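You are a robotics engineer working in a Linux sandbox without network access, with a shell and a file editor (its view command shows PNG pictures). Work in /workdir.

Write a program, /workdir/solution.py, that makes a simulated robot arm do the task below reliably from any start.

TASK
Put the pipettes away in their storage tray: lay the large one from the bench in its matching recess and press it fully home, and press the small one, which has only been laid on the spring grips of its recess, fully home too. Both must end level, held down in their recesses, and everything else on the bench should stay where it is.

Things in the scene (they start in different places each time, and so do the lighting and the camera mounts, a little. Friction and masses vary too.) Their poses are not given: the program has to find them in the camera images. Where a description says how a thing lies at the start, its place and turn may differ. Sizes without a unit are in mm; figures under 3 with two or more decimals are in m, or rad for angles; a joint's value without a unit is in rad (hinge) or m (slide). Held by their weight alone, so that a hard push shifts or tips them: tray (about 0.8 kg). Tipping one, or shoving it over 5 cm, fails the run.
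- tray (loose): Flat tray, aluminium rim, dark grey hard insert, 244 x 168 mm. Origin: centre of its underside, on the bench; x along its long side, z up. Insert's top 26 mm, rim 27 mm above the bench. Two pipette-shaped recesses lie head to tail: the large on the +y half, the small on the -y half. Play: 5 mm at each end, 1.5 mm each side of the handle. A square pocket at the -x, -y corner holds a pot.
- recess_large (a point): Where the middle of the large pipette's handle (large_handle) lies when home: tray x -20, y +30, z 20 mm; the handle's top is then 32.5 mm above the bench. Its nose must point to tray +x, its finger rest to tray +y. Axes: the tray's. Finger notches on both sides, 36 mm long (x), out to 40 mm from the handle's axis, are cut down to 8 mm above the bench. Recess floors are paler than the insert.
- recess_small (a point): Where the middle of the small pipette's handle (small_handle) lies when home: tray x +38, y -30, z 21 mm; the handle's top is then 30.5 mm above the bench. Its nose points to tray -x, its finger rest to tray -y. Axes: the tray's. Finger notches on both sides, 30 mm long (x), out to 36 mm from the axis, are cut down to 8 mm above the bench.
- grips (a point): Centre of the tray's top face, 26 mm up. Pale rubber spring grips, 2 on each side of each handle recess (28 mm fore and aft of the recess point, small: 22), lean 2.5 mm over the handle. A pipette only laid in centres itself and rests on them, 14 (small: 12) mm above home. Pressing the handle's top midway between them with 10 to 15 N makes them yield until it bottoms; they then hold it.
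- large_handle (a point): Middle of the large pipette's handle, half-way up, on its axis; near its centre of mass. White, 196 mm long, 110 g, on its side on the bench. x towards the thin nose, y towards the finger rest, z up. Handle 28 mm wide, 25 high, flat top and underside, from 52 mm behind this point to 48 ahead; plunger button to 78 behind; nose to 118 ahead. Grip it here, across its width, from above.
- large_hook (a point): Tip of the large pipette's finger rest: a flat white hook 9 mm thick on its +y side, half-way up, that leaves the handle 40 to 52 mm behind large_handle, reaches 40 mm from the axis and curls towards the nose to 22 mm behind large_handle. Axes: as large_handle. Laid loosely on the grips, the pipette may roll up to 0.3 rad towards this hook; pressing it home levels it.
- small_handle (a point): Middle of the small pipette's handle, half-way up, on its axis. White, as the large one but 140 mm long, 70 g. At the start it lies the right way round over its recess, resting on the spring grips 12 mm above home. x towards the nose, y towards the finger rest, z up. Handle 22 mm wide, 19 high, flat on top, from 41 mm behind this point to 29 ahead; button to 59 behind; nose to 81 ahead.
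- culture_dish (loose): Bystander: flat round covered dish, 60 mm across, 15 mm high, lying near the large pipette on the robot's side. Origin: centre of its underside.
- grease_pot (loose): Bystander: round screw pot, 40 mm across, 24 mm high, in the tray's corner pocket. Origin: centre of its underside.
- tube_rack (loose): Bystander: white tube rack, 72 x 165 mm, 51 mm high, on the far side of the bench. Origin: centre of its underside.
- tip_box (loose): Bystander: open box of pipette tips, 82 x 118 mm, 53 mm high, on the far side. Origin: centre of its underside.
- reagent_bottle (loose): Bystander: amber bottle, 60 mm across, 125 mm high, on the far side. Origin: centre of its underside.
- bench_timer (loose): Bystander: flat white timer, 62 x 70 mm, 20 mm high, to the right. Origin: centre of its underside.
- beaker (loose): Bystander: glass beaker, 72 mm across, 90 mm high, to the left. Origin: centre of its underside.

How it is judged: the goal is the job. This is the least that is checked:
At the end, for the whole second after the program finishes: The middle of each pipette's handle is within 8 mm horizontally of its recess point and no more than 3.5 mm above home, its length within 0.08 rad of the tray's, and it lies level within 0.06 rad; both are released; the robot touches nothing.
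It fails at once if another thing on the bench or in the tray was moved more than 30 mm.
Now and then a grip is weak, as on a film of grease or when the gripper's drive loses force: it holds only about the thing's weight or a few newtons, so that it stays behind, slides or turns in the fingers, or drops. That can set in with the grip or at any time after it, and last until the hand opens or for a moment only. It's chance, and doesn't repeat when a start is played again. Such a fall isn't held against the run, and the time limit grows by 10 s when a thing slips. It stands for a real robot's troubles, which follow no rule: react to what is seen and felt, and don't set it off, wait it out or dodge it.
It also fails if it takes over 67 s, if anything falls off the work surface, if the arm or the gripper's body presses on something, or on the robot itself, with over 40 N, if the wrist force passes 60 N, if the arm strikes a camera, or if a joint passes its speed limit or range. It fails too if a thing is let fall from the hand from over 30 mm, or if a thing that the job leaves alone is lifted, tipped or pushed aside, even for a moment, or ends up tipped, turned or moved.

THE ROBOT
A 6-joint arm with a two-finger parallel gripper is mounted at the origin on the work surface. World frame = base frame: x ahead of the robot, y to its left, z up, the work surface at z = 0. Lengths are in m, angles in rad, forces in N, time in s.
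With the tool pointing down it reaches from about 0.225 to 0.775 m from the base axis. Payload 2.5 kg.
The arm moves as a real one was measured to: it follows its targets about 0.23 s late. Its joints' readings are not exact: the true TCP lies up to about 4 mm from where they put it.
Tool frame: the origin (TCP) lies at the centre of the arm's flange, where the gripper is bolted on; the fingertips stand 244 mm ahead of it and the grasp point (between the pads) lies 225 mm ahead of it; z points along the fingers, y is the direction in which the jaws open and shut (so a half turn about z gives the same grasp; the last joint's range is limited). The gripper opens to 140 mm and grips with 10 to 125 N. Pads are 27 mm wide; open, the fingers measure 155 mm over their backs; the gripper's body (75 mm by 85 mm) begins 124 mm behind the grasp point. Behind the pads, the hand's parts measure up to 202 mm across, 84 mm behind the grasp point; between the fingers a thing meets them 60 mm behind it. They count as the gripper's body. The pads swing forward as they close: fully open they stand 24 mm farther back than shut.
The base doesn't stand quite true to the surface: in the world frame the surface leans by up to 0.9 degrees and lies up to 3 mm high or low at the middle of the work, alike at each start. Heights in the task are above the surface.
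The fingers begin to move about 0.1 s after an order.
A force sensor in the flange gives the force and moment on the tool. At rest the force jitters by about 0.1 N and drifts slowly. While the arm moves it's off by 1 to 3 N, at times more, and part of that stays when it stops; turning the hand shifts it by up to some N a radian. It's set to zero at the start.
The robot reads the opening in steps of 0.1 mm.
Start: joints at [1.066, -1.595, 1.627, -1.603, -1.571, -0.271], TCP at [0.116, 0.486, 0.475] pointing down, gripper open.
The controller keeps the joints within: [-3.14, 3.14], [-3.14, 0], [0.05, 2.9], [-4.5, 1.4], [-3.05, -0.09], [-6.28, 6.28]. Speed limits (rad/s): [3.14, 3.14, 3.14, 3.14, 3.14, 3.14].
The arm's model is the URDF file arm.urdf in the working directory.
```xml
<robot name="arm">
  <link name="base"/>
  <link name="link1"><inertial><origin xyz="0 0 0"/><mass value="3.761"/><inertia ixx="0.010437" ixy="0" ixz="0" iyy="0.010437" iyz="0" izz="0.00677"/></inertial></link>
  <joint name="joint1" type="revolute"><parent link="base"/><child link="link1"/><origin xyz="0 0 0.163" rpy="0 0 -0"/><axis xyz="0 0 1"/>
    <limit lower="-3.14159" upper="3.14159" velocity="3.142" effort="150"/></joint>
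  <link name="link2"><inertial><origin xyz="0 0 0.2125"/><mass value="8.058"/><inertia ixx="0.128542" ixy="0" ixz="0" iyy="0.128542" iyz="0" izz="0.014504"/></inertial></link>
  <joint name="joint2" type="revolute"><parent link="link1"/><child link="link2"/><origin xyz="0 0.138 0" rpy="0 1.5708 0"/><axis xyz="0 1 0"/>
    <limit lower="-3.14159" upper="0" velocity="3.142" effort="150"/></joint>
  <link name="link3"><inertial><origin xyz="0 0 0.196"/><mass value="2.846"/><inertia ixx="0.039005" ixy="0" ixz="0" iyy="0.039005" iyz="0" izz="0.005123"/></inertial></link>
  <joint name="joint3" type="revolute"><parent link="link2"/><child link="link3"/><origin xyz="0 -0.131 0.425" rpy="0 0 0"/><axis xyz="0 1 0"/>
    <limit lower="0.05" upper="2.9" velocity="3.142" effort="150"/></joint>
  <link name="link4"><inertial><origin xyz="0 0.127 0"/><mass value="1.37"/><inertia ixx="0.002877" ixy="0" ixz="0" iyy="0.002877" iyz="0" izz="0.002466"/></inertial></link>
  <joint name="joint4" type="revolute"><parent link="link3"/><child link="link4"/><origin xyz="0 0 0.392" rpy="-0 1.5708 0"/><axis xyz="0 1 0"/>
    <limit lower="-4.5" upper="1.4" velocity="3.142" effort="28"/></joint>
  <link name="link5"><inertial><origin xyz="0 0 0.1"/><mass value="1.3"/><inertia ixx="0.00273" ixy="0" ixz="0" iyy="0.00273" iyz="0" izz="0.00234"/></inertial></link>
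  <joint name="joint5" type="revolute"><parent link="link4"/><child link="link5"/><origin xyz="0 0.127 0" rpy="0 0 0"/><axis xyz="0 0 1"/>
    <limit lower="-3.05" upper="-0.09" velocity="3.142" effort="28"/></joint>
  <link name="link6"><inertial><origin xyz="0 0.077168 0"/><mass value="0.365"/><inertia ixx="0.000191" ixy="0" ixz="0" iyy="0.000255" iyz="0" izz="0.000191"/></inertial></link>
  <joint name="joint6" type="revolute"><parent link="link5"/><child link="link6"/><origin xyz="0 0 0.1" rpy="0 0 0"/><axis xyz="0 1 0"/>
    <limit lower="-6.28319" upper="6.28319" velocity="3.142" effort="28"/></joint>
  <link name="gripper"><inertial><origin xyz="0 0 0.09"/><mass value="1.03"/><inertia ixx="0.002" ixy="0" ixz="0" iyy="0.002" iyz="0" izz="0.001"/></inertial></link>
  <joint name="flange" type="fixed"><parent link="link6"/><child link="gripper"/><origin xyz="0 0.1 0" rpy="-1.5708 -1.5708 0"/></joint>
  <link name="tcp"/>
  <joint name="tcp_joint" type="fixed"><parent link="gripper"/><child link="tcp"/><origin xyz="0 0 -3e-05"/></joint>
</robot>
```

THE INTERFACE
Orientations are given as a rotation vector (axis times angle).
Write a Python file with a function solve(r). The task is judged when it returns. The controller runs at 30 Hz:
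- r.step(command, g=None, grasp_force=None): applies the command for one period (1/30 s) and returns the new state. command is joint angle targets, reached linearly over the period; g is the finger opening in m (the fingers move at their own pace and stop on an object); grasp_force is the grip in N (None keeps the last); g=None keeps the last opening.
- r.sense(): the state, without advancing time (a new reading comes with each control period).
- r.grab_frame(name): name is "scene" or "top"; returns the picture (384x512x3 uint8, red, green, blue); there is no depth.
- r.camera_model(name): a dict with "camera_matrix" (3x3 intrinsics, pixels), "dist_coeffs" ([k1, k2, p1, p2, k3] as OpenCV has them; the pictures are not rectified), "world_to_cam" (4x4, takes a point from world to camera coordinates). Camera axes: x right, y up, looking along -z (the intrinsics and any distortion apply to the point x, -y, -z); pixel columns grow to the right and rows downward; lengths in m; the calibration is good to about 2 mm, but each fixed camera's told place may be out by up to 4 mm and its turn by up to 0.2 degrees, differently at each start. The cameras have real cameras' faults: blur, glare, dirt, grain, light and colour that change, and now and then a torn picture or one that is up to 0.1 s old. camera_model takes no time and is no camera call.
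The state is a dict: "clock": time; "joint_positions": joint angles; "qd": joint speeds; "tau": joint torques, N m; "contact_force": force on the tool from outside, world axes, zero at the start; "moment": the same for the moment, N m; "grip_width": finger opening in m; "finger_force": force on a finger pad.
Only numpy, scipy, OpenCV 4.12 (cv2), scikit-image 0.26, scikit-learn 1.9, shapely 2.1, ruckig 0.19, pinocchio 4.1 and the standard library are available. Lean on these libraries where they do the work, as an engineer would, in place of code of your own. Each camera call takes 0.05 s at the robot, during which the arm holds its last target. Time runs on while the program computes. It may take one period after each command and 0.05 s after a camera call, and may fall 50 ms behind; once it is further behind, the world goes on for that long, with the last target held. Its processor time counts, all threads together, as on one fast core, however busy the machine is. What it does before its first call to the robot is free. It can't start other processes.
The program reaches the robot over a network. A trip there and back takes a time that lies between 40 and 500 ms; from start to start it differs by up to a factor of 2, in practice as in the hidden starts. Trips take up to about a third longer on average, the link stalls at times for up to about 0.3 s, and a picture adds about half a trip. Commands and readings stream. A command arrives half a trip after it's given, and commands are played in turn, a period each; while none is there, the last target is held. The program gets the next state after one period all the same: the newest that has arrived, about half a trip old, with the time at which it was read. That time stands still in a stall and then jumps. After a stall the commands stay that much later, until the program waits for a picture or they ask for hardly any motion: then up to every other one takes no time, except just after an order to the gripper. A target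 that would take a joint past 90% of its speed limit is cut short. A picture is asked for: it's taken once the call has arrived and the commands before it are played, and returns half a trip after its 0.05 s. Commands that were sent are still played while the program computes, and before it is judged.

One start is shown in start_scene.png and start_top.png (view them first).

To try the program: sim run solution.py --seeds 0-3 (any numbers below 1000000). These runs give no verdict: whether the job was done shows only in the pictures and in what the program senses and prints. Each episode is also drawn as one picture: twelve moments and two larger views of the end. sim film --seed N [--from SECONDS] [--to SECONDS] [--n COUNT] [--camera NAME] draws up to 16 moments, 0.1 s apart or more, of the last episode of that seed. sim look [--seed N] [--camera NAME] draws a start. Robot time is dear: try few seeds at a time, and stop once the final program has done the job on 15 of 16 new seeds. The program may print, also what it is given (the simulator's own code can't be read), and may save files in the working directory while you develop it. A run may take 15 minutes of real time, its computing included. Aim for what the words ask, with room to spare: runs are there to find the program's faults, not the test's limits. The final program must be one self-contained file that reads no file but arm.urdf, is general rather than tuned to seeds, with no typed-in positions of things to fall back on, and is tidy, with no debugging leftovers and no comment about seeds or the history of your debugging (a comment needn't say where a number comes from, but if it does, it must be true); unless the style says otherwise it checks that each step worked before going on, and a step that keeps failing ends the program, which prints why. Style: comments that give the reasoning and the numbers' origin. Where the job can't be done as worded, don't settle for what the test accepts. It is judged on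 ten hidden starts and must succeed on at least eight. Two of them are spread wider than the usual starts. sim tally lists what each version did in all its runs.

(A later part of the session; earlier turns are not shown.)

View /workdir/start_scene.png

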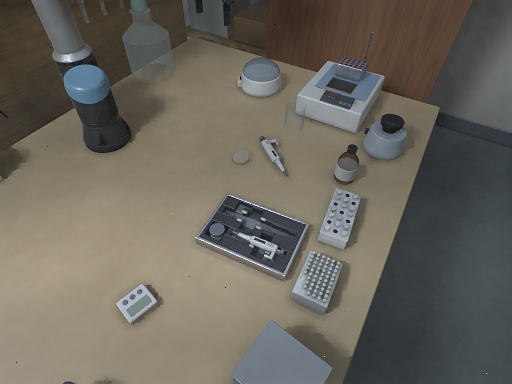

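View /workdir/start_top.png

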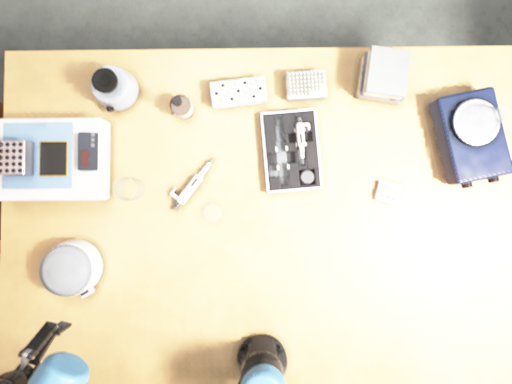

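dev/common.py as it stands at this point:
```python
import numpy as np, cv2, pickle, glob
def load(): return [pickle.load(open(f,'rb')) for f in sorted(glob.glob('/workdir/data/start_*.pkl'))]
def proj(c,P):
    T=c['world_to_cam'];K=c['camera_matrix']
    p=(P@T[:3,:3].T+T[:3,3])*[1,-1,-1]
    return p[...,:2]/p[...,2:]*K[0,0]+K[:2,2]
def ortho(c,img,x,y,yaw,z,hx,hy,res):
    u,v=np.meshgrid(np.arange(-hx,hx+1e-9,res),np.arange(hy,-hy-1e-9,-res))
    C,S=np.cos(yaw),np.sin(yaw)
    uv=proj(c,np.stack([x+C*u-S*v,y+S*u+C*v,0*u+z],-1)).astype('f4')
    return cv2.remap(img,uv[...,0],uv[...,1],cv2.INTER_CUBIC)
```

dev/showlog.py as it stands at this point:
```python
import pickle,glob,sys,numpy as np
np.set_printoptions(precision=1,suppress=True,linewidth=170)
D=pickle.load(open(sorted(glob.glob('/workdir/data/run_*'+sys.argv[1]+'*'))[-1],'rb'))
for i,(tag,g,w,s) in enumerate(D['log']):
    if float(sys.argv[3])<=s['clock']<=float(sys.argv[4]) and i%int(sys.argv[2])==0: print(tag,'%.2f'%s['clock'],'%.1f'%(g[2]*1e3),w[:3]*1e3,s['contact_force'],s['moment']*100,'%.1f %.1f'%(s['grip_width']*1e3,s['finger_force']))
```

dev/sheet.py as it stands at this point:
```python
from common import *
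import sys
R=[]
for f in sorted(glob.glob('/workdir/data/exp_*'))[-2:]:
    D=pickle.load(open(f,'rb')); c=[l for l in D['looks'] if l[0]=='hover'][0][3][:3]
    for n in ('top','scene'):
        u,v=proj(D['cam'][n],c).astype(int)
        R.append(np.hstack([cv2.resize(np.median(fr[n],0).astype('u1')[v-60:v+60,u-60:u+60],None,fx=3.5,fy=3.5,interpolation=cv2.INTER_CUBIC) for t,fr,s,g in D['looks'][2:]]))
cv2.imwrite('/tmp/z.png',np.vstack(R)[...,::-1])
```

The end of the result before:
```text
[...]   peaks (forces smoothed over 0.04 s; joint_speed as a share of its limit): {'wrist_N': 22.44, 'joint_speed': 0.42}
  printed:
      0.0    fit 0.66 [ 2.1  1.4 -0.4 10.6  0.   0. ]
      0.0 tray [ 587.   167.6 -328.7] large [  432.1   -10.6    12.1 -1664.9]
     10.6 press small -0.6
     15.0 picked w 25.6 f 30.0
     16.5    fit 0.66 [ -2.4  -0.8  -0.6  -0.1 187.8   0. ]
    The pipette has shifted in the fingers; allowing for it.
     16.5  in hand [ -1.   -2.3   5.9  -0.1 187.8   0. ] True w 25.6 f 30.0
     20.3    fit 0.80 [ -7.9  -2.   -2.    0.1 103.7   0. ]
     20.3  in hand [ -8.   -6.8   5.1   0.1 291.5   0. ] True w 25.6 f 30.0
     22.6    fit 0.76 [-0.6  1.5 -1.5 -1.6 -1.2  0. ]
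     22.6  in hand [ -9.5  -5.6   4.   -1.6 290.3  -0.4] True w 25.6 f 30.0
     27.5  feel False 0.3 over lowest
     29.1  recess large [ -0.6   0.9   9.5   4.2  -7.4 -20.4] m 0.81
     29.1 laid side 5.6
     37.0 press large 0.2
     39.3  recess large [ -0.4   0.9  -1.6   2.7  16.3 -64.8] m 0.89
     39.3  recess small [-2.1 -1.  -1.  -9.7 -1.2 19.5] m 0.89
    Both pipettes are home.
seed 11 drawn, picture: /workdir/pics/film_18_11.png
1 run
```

```bash
cd /workdir; cat > dev/looks.py <<'E'
from common import *
import sys
rows=[]
for key in sys.argv[1:]:
    D=pickle.load(open(sorted(glob.glob('/workdir/data/run_*'+key+'*'))[-1],'rb'))
    for cam in('top','scene'):
        row=[]
        for n,fr,b,T,tray,st,g in D['looks'][2:]:
            if n!=cam: continue
            c=g[:3] if g[2]<.14 else [l for l in D['looks'] if l[4] is not None][0][4][:3]
            u,v=proj(D['cam'][n],np.array(c)).astype(int)
            im=cv2.resize(np.pad(np.median(fr,0).astype('u1'),((60,60),(60,60),(0,0)))[v+5:v+115,u+5:u+115],(250,250),interpolation=cv2.INTER_CUBIC)
            cv2.putText(im,'%.1f'%st['clock'],(3,14),0,.5,(255,0,0)); row.append(im)
        row=row[:8]+[np.zeros((250,250,3),'u1')]*(8-len(row)); rows.append(np.hstack(row))
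cv2.imwrite('/tmp/z.png',np.vstack(rows)[...,::-1])
E
cd dev; python looks.py _496_ _529_ _587_; python showlog.py _496_ 6 41 46;python showlog.py _529_ 6 31 35
```

View /tmp/z.png

```text
lay 41.14 47.1 [491.1 -78.8  47.4] [-0.4 -3.1 -1. ] [-14.8 -38.6  -0.6] 25.7 31.1
lay 42.57 46.1 [491.1 -78.8  47. ] [-0.7 -2.8 -1.1] [-16.1 -39.7  -1.6] 25.7 31.1
lay 42.75 42.9 [491.5 -78.6  46.6] [-0.2 -2.8 -1.1] [-16.8 -37.2  -2. ] 25.7 31.1
lay 42.97 41.1 [493.3 -77.6  44.4] [-0.3 -3.4 -1.7] [-14.7 -29.4  -3.1] 25.7 31.1
lay 43.16 38.9 [494.8 -76.6  42.2] [-0.6 -3.  -0.8] [-10.6 -24.5  -2.9] 25.7 31.1
lay 43.36 38.9 [495.3 -76.4  39.9] [-1.  -2.7 -1.3] [-12.4 -23.   -1.6] 25.7 31.1
lay 43.36 38.9 [495.3 -76.4  39.9] [-1.  -2.7 -1.3] [-12.4 -23.   -1.6] 25.7 31.1
lay 43.77 38.7 [495.4 -76.3  38.8] [-0.9 -2.4 -1.5] [-13.1 -23.5  -1.9] 25.7 31.1
lay 43.97 37.5 [495.4 -76.3  38.7] [-0.7 -2.8 -1.7] [-12.8 -22.8  -1.9] 25.7 31.1
lay 44.17 36.6 [495.4 -76.3  38. ] [-0.8 -2.6 -1.3] [-13.8 -24.9  -2.4] 25.7 31.1
lay 44.37 35.5 [495.4 -76.3  37. ] [-0.9 -3.  -0.8] [-11.7 -23.9  -1.6] 25.7 31.1
lay 44.57 34.5 [495.4 -76.3  36. ] [-0.5 -3.1 -1.4] [-12.5 -23.7  -1.5] 25.7 31.1
lay 44.77 33.6 [495.5 -76.4  35. ] [-0.8 -3.3 -0.3] [-27.  -20.8  -0.2] 25.7 31.1
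lay 44.97 32.7 [495.5 -76.5  34.2] [-1.3 -3.9  1.8] [-33.4   2.3  -2.1] 25.7 31.3
lay 45.17 34.0 [495.6 -76.5  33.4] [-1.2 -4.   3.9] [-30.3  28.   -1.4] 25.7 31.5
lay 45.37 34.0 [495.6 -76.5  33.1] [-1.3 -4.3  0.4] [-49.5   0.9   0.1] 28.0 1.8
lay 45.57 35.9 [495.5 -76.3  33.8] [-0.9 -3.  -0.1] [ -9.9 -17.1  -0.7] 44.0 0.0
lay 45.76 55.6 [495.4 -76.3  34.7] [-0.4 -2.6 -1.1] [-10.2 -17.4  -1.5] 44.0 0.0
lay 45.97 73.8 [495.5 -76.3  45.8] [-1.1 -2.4 -0.5] [-13.  -16.1  -2.6] 44.0 0.0
pick 31.03 58.2 [513.9 201.7  35.6] [-1.5  6.7 -1.9] [-0.1 -0.4 -7.2] 26.1 31.6
pick 31.23 65.0 [514.1 201.8  49.1] [-1.5  6.4 -1.2] [-0.6 -0.1 -5.2] 26.1 31.6
carry 31.43 65.0 [514.2 201.8  60.9] [-1.1  5.6 -1.8] [-2.  -0.4 -4.9] 26.1 31.6
carry 31.63 65.0 [514.1 201.7  64.1] [-0.9  6.4 -1.5] [-0.6  1.1 -5.4] 26.1 31.6
carry 32.78 65.0 [514.  201.7  64.9] [-1.   6.2 -1.9] [-0.3  0.1 -5. ] 26.1 31.6
carry 32.98 65.0 [514.  201.8  64.9] [-1.   6.1 -1.7] [ 0.4 -0.6 -5.9] 26.1 31.6
carry 33.18 65.0 [513.2 203.1  64.9] [-0.4  6.2 -1.4] [-1.6  0.3 -6.3] 26.1 31.6
carry 33.38 65.0 [510.9 206.7  64.9] [-0.6  6.8 -1.3] [-0.4  0.7 -6.5] 26.1 31.6
carry 33.58 63.3 [508.1 211.3  64.9] [-0.6  5.4 -1. ] [ 2.2  1.8 -5.6] 26.1 31.6
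carry 33.78 48.9 [506.5 214.   63.7] [-1.7  4.4 -0.7] [ 1.6  0.1 -4.9] 26.1 31.6
lay 33.98 45.0 [506.  214.8  54.5] [-1.1  4.4 -0.1] [ 0.7  0.1 -5.6] 26.1 31.6
lay 34.18 45.0 [505.7 214.9  47.1] [-1.9  4.3 -1.1] [ 0.1  2.4 -5.2] 26.1 31.6
lay 34.38 45.0 [505.8 215.   45.3] [-1.9  4.3 -0.7] [-0.2  0.8 -5.6] 26.1 31.6
Traceback (most recent call last):
  File "/workdir/dev/looks.py", line 5, in <module>
    D=pickle.load(open(sorted(glob.glob('/workdir/data/run_*'+key+'*'))[-1],'rb'))
                       ~~~~~~~~~~~~~~~~~~~~~~~~~~~~~~~~~~~~~~~~~~~~~~~~^^^^
IndexError: list index out of range
```

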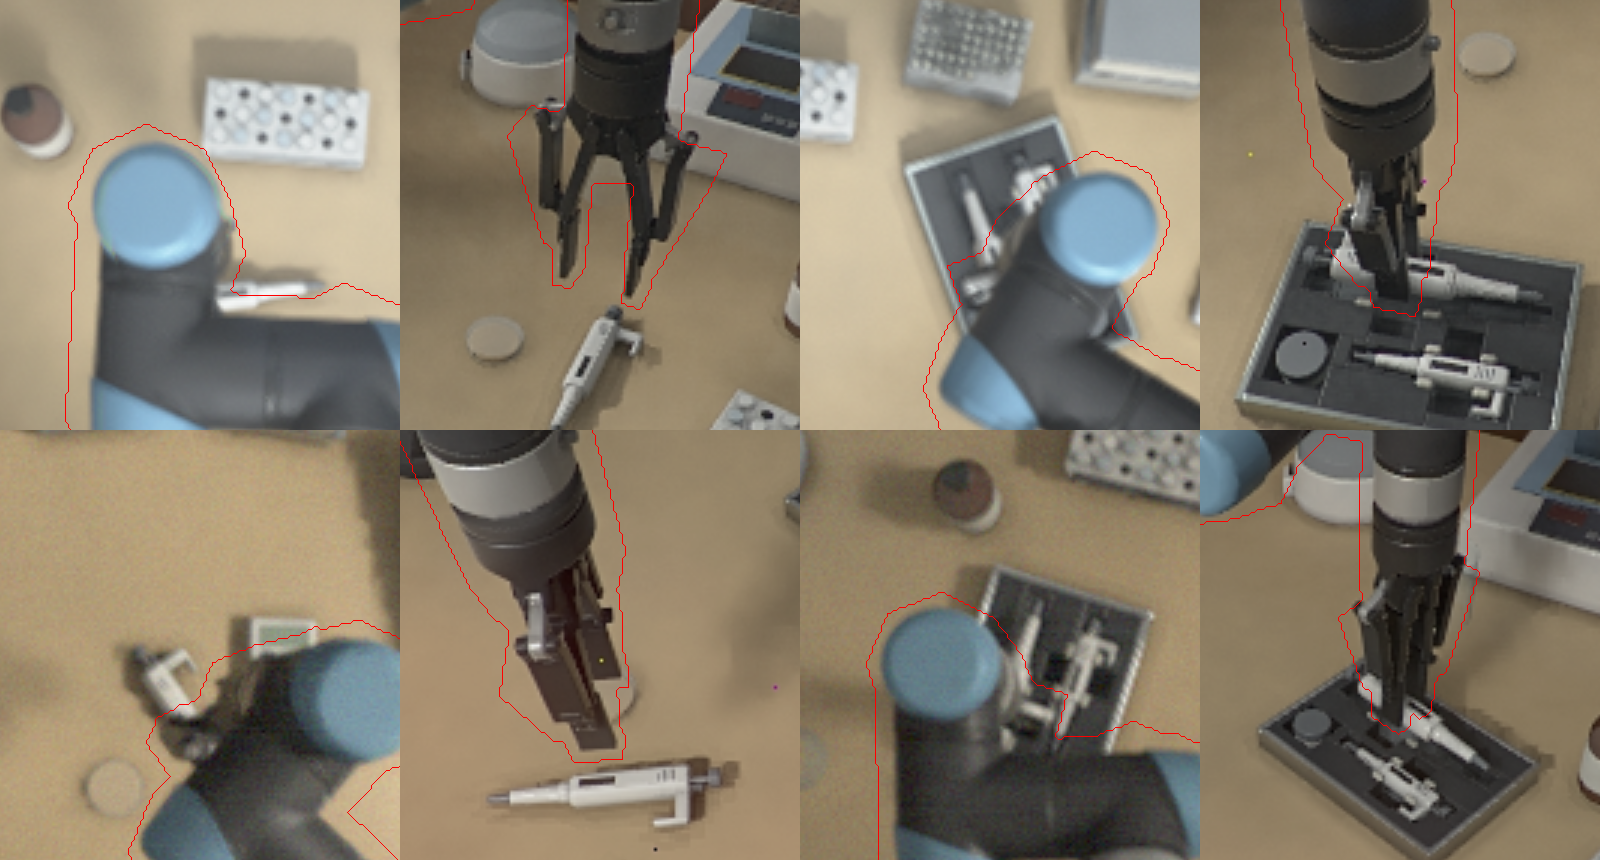

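```bash
cd /workdir/dev; ls ../data/run* | tail -4; python looks.py $(ls ../data/run* | tail -4 | sed -n '1p;2p;4p' | sed 's/.*run_//; s/.pkl//')
```

View /tmp/z.png

```text
../data/run_1799218124_496_-113.pkl
../data/run_1799218239_529_188.pkl
../data/run_1799218371_443_-209.pkl
../data/run_1799218490_586_167.pkl
```

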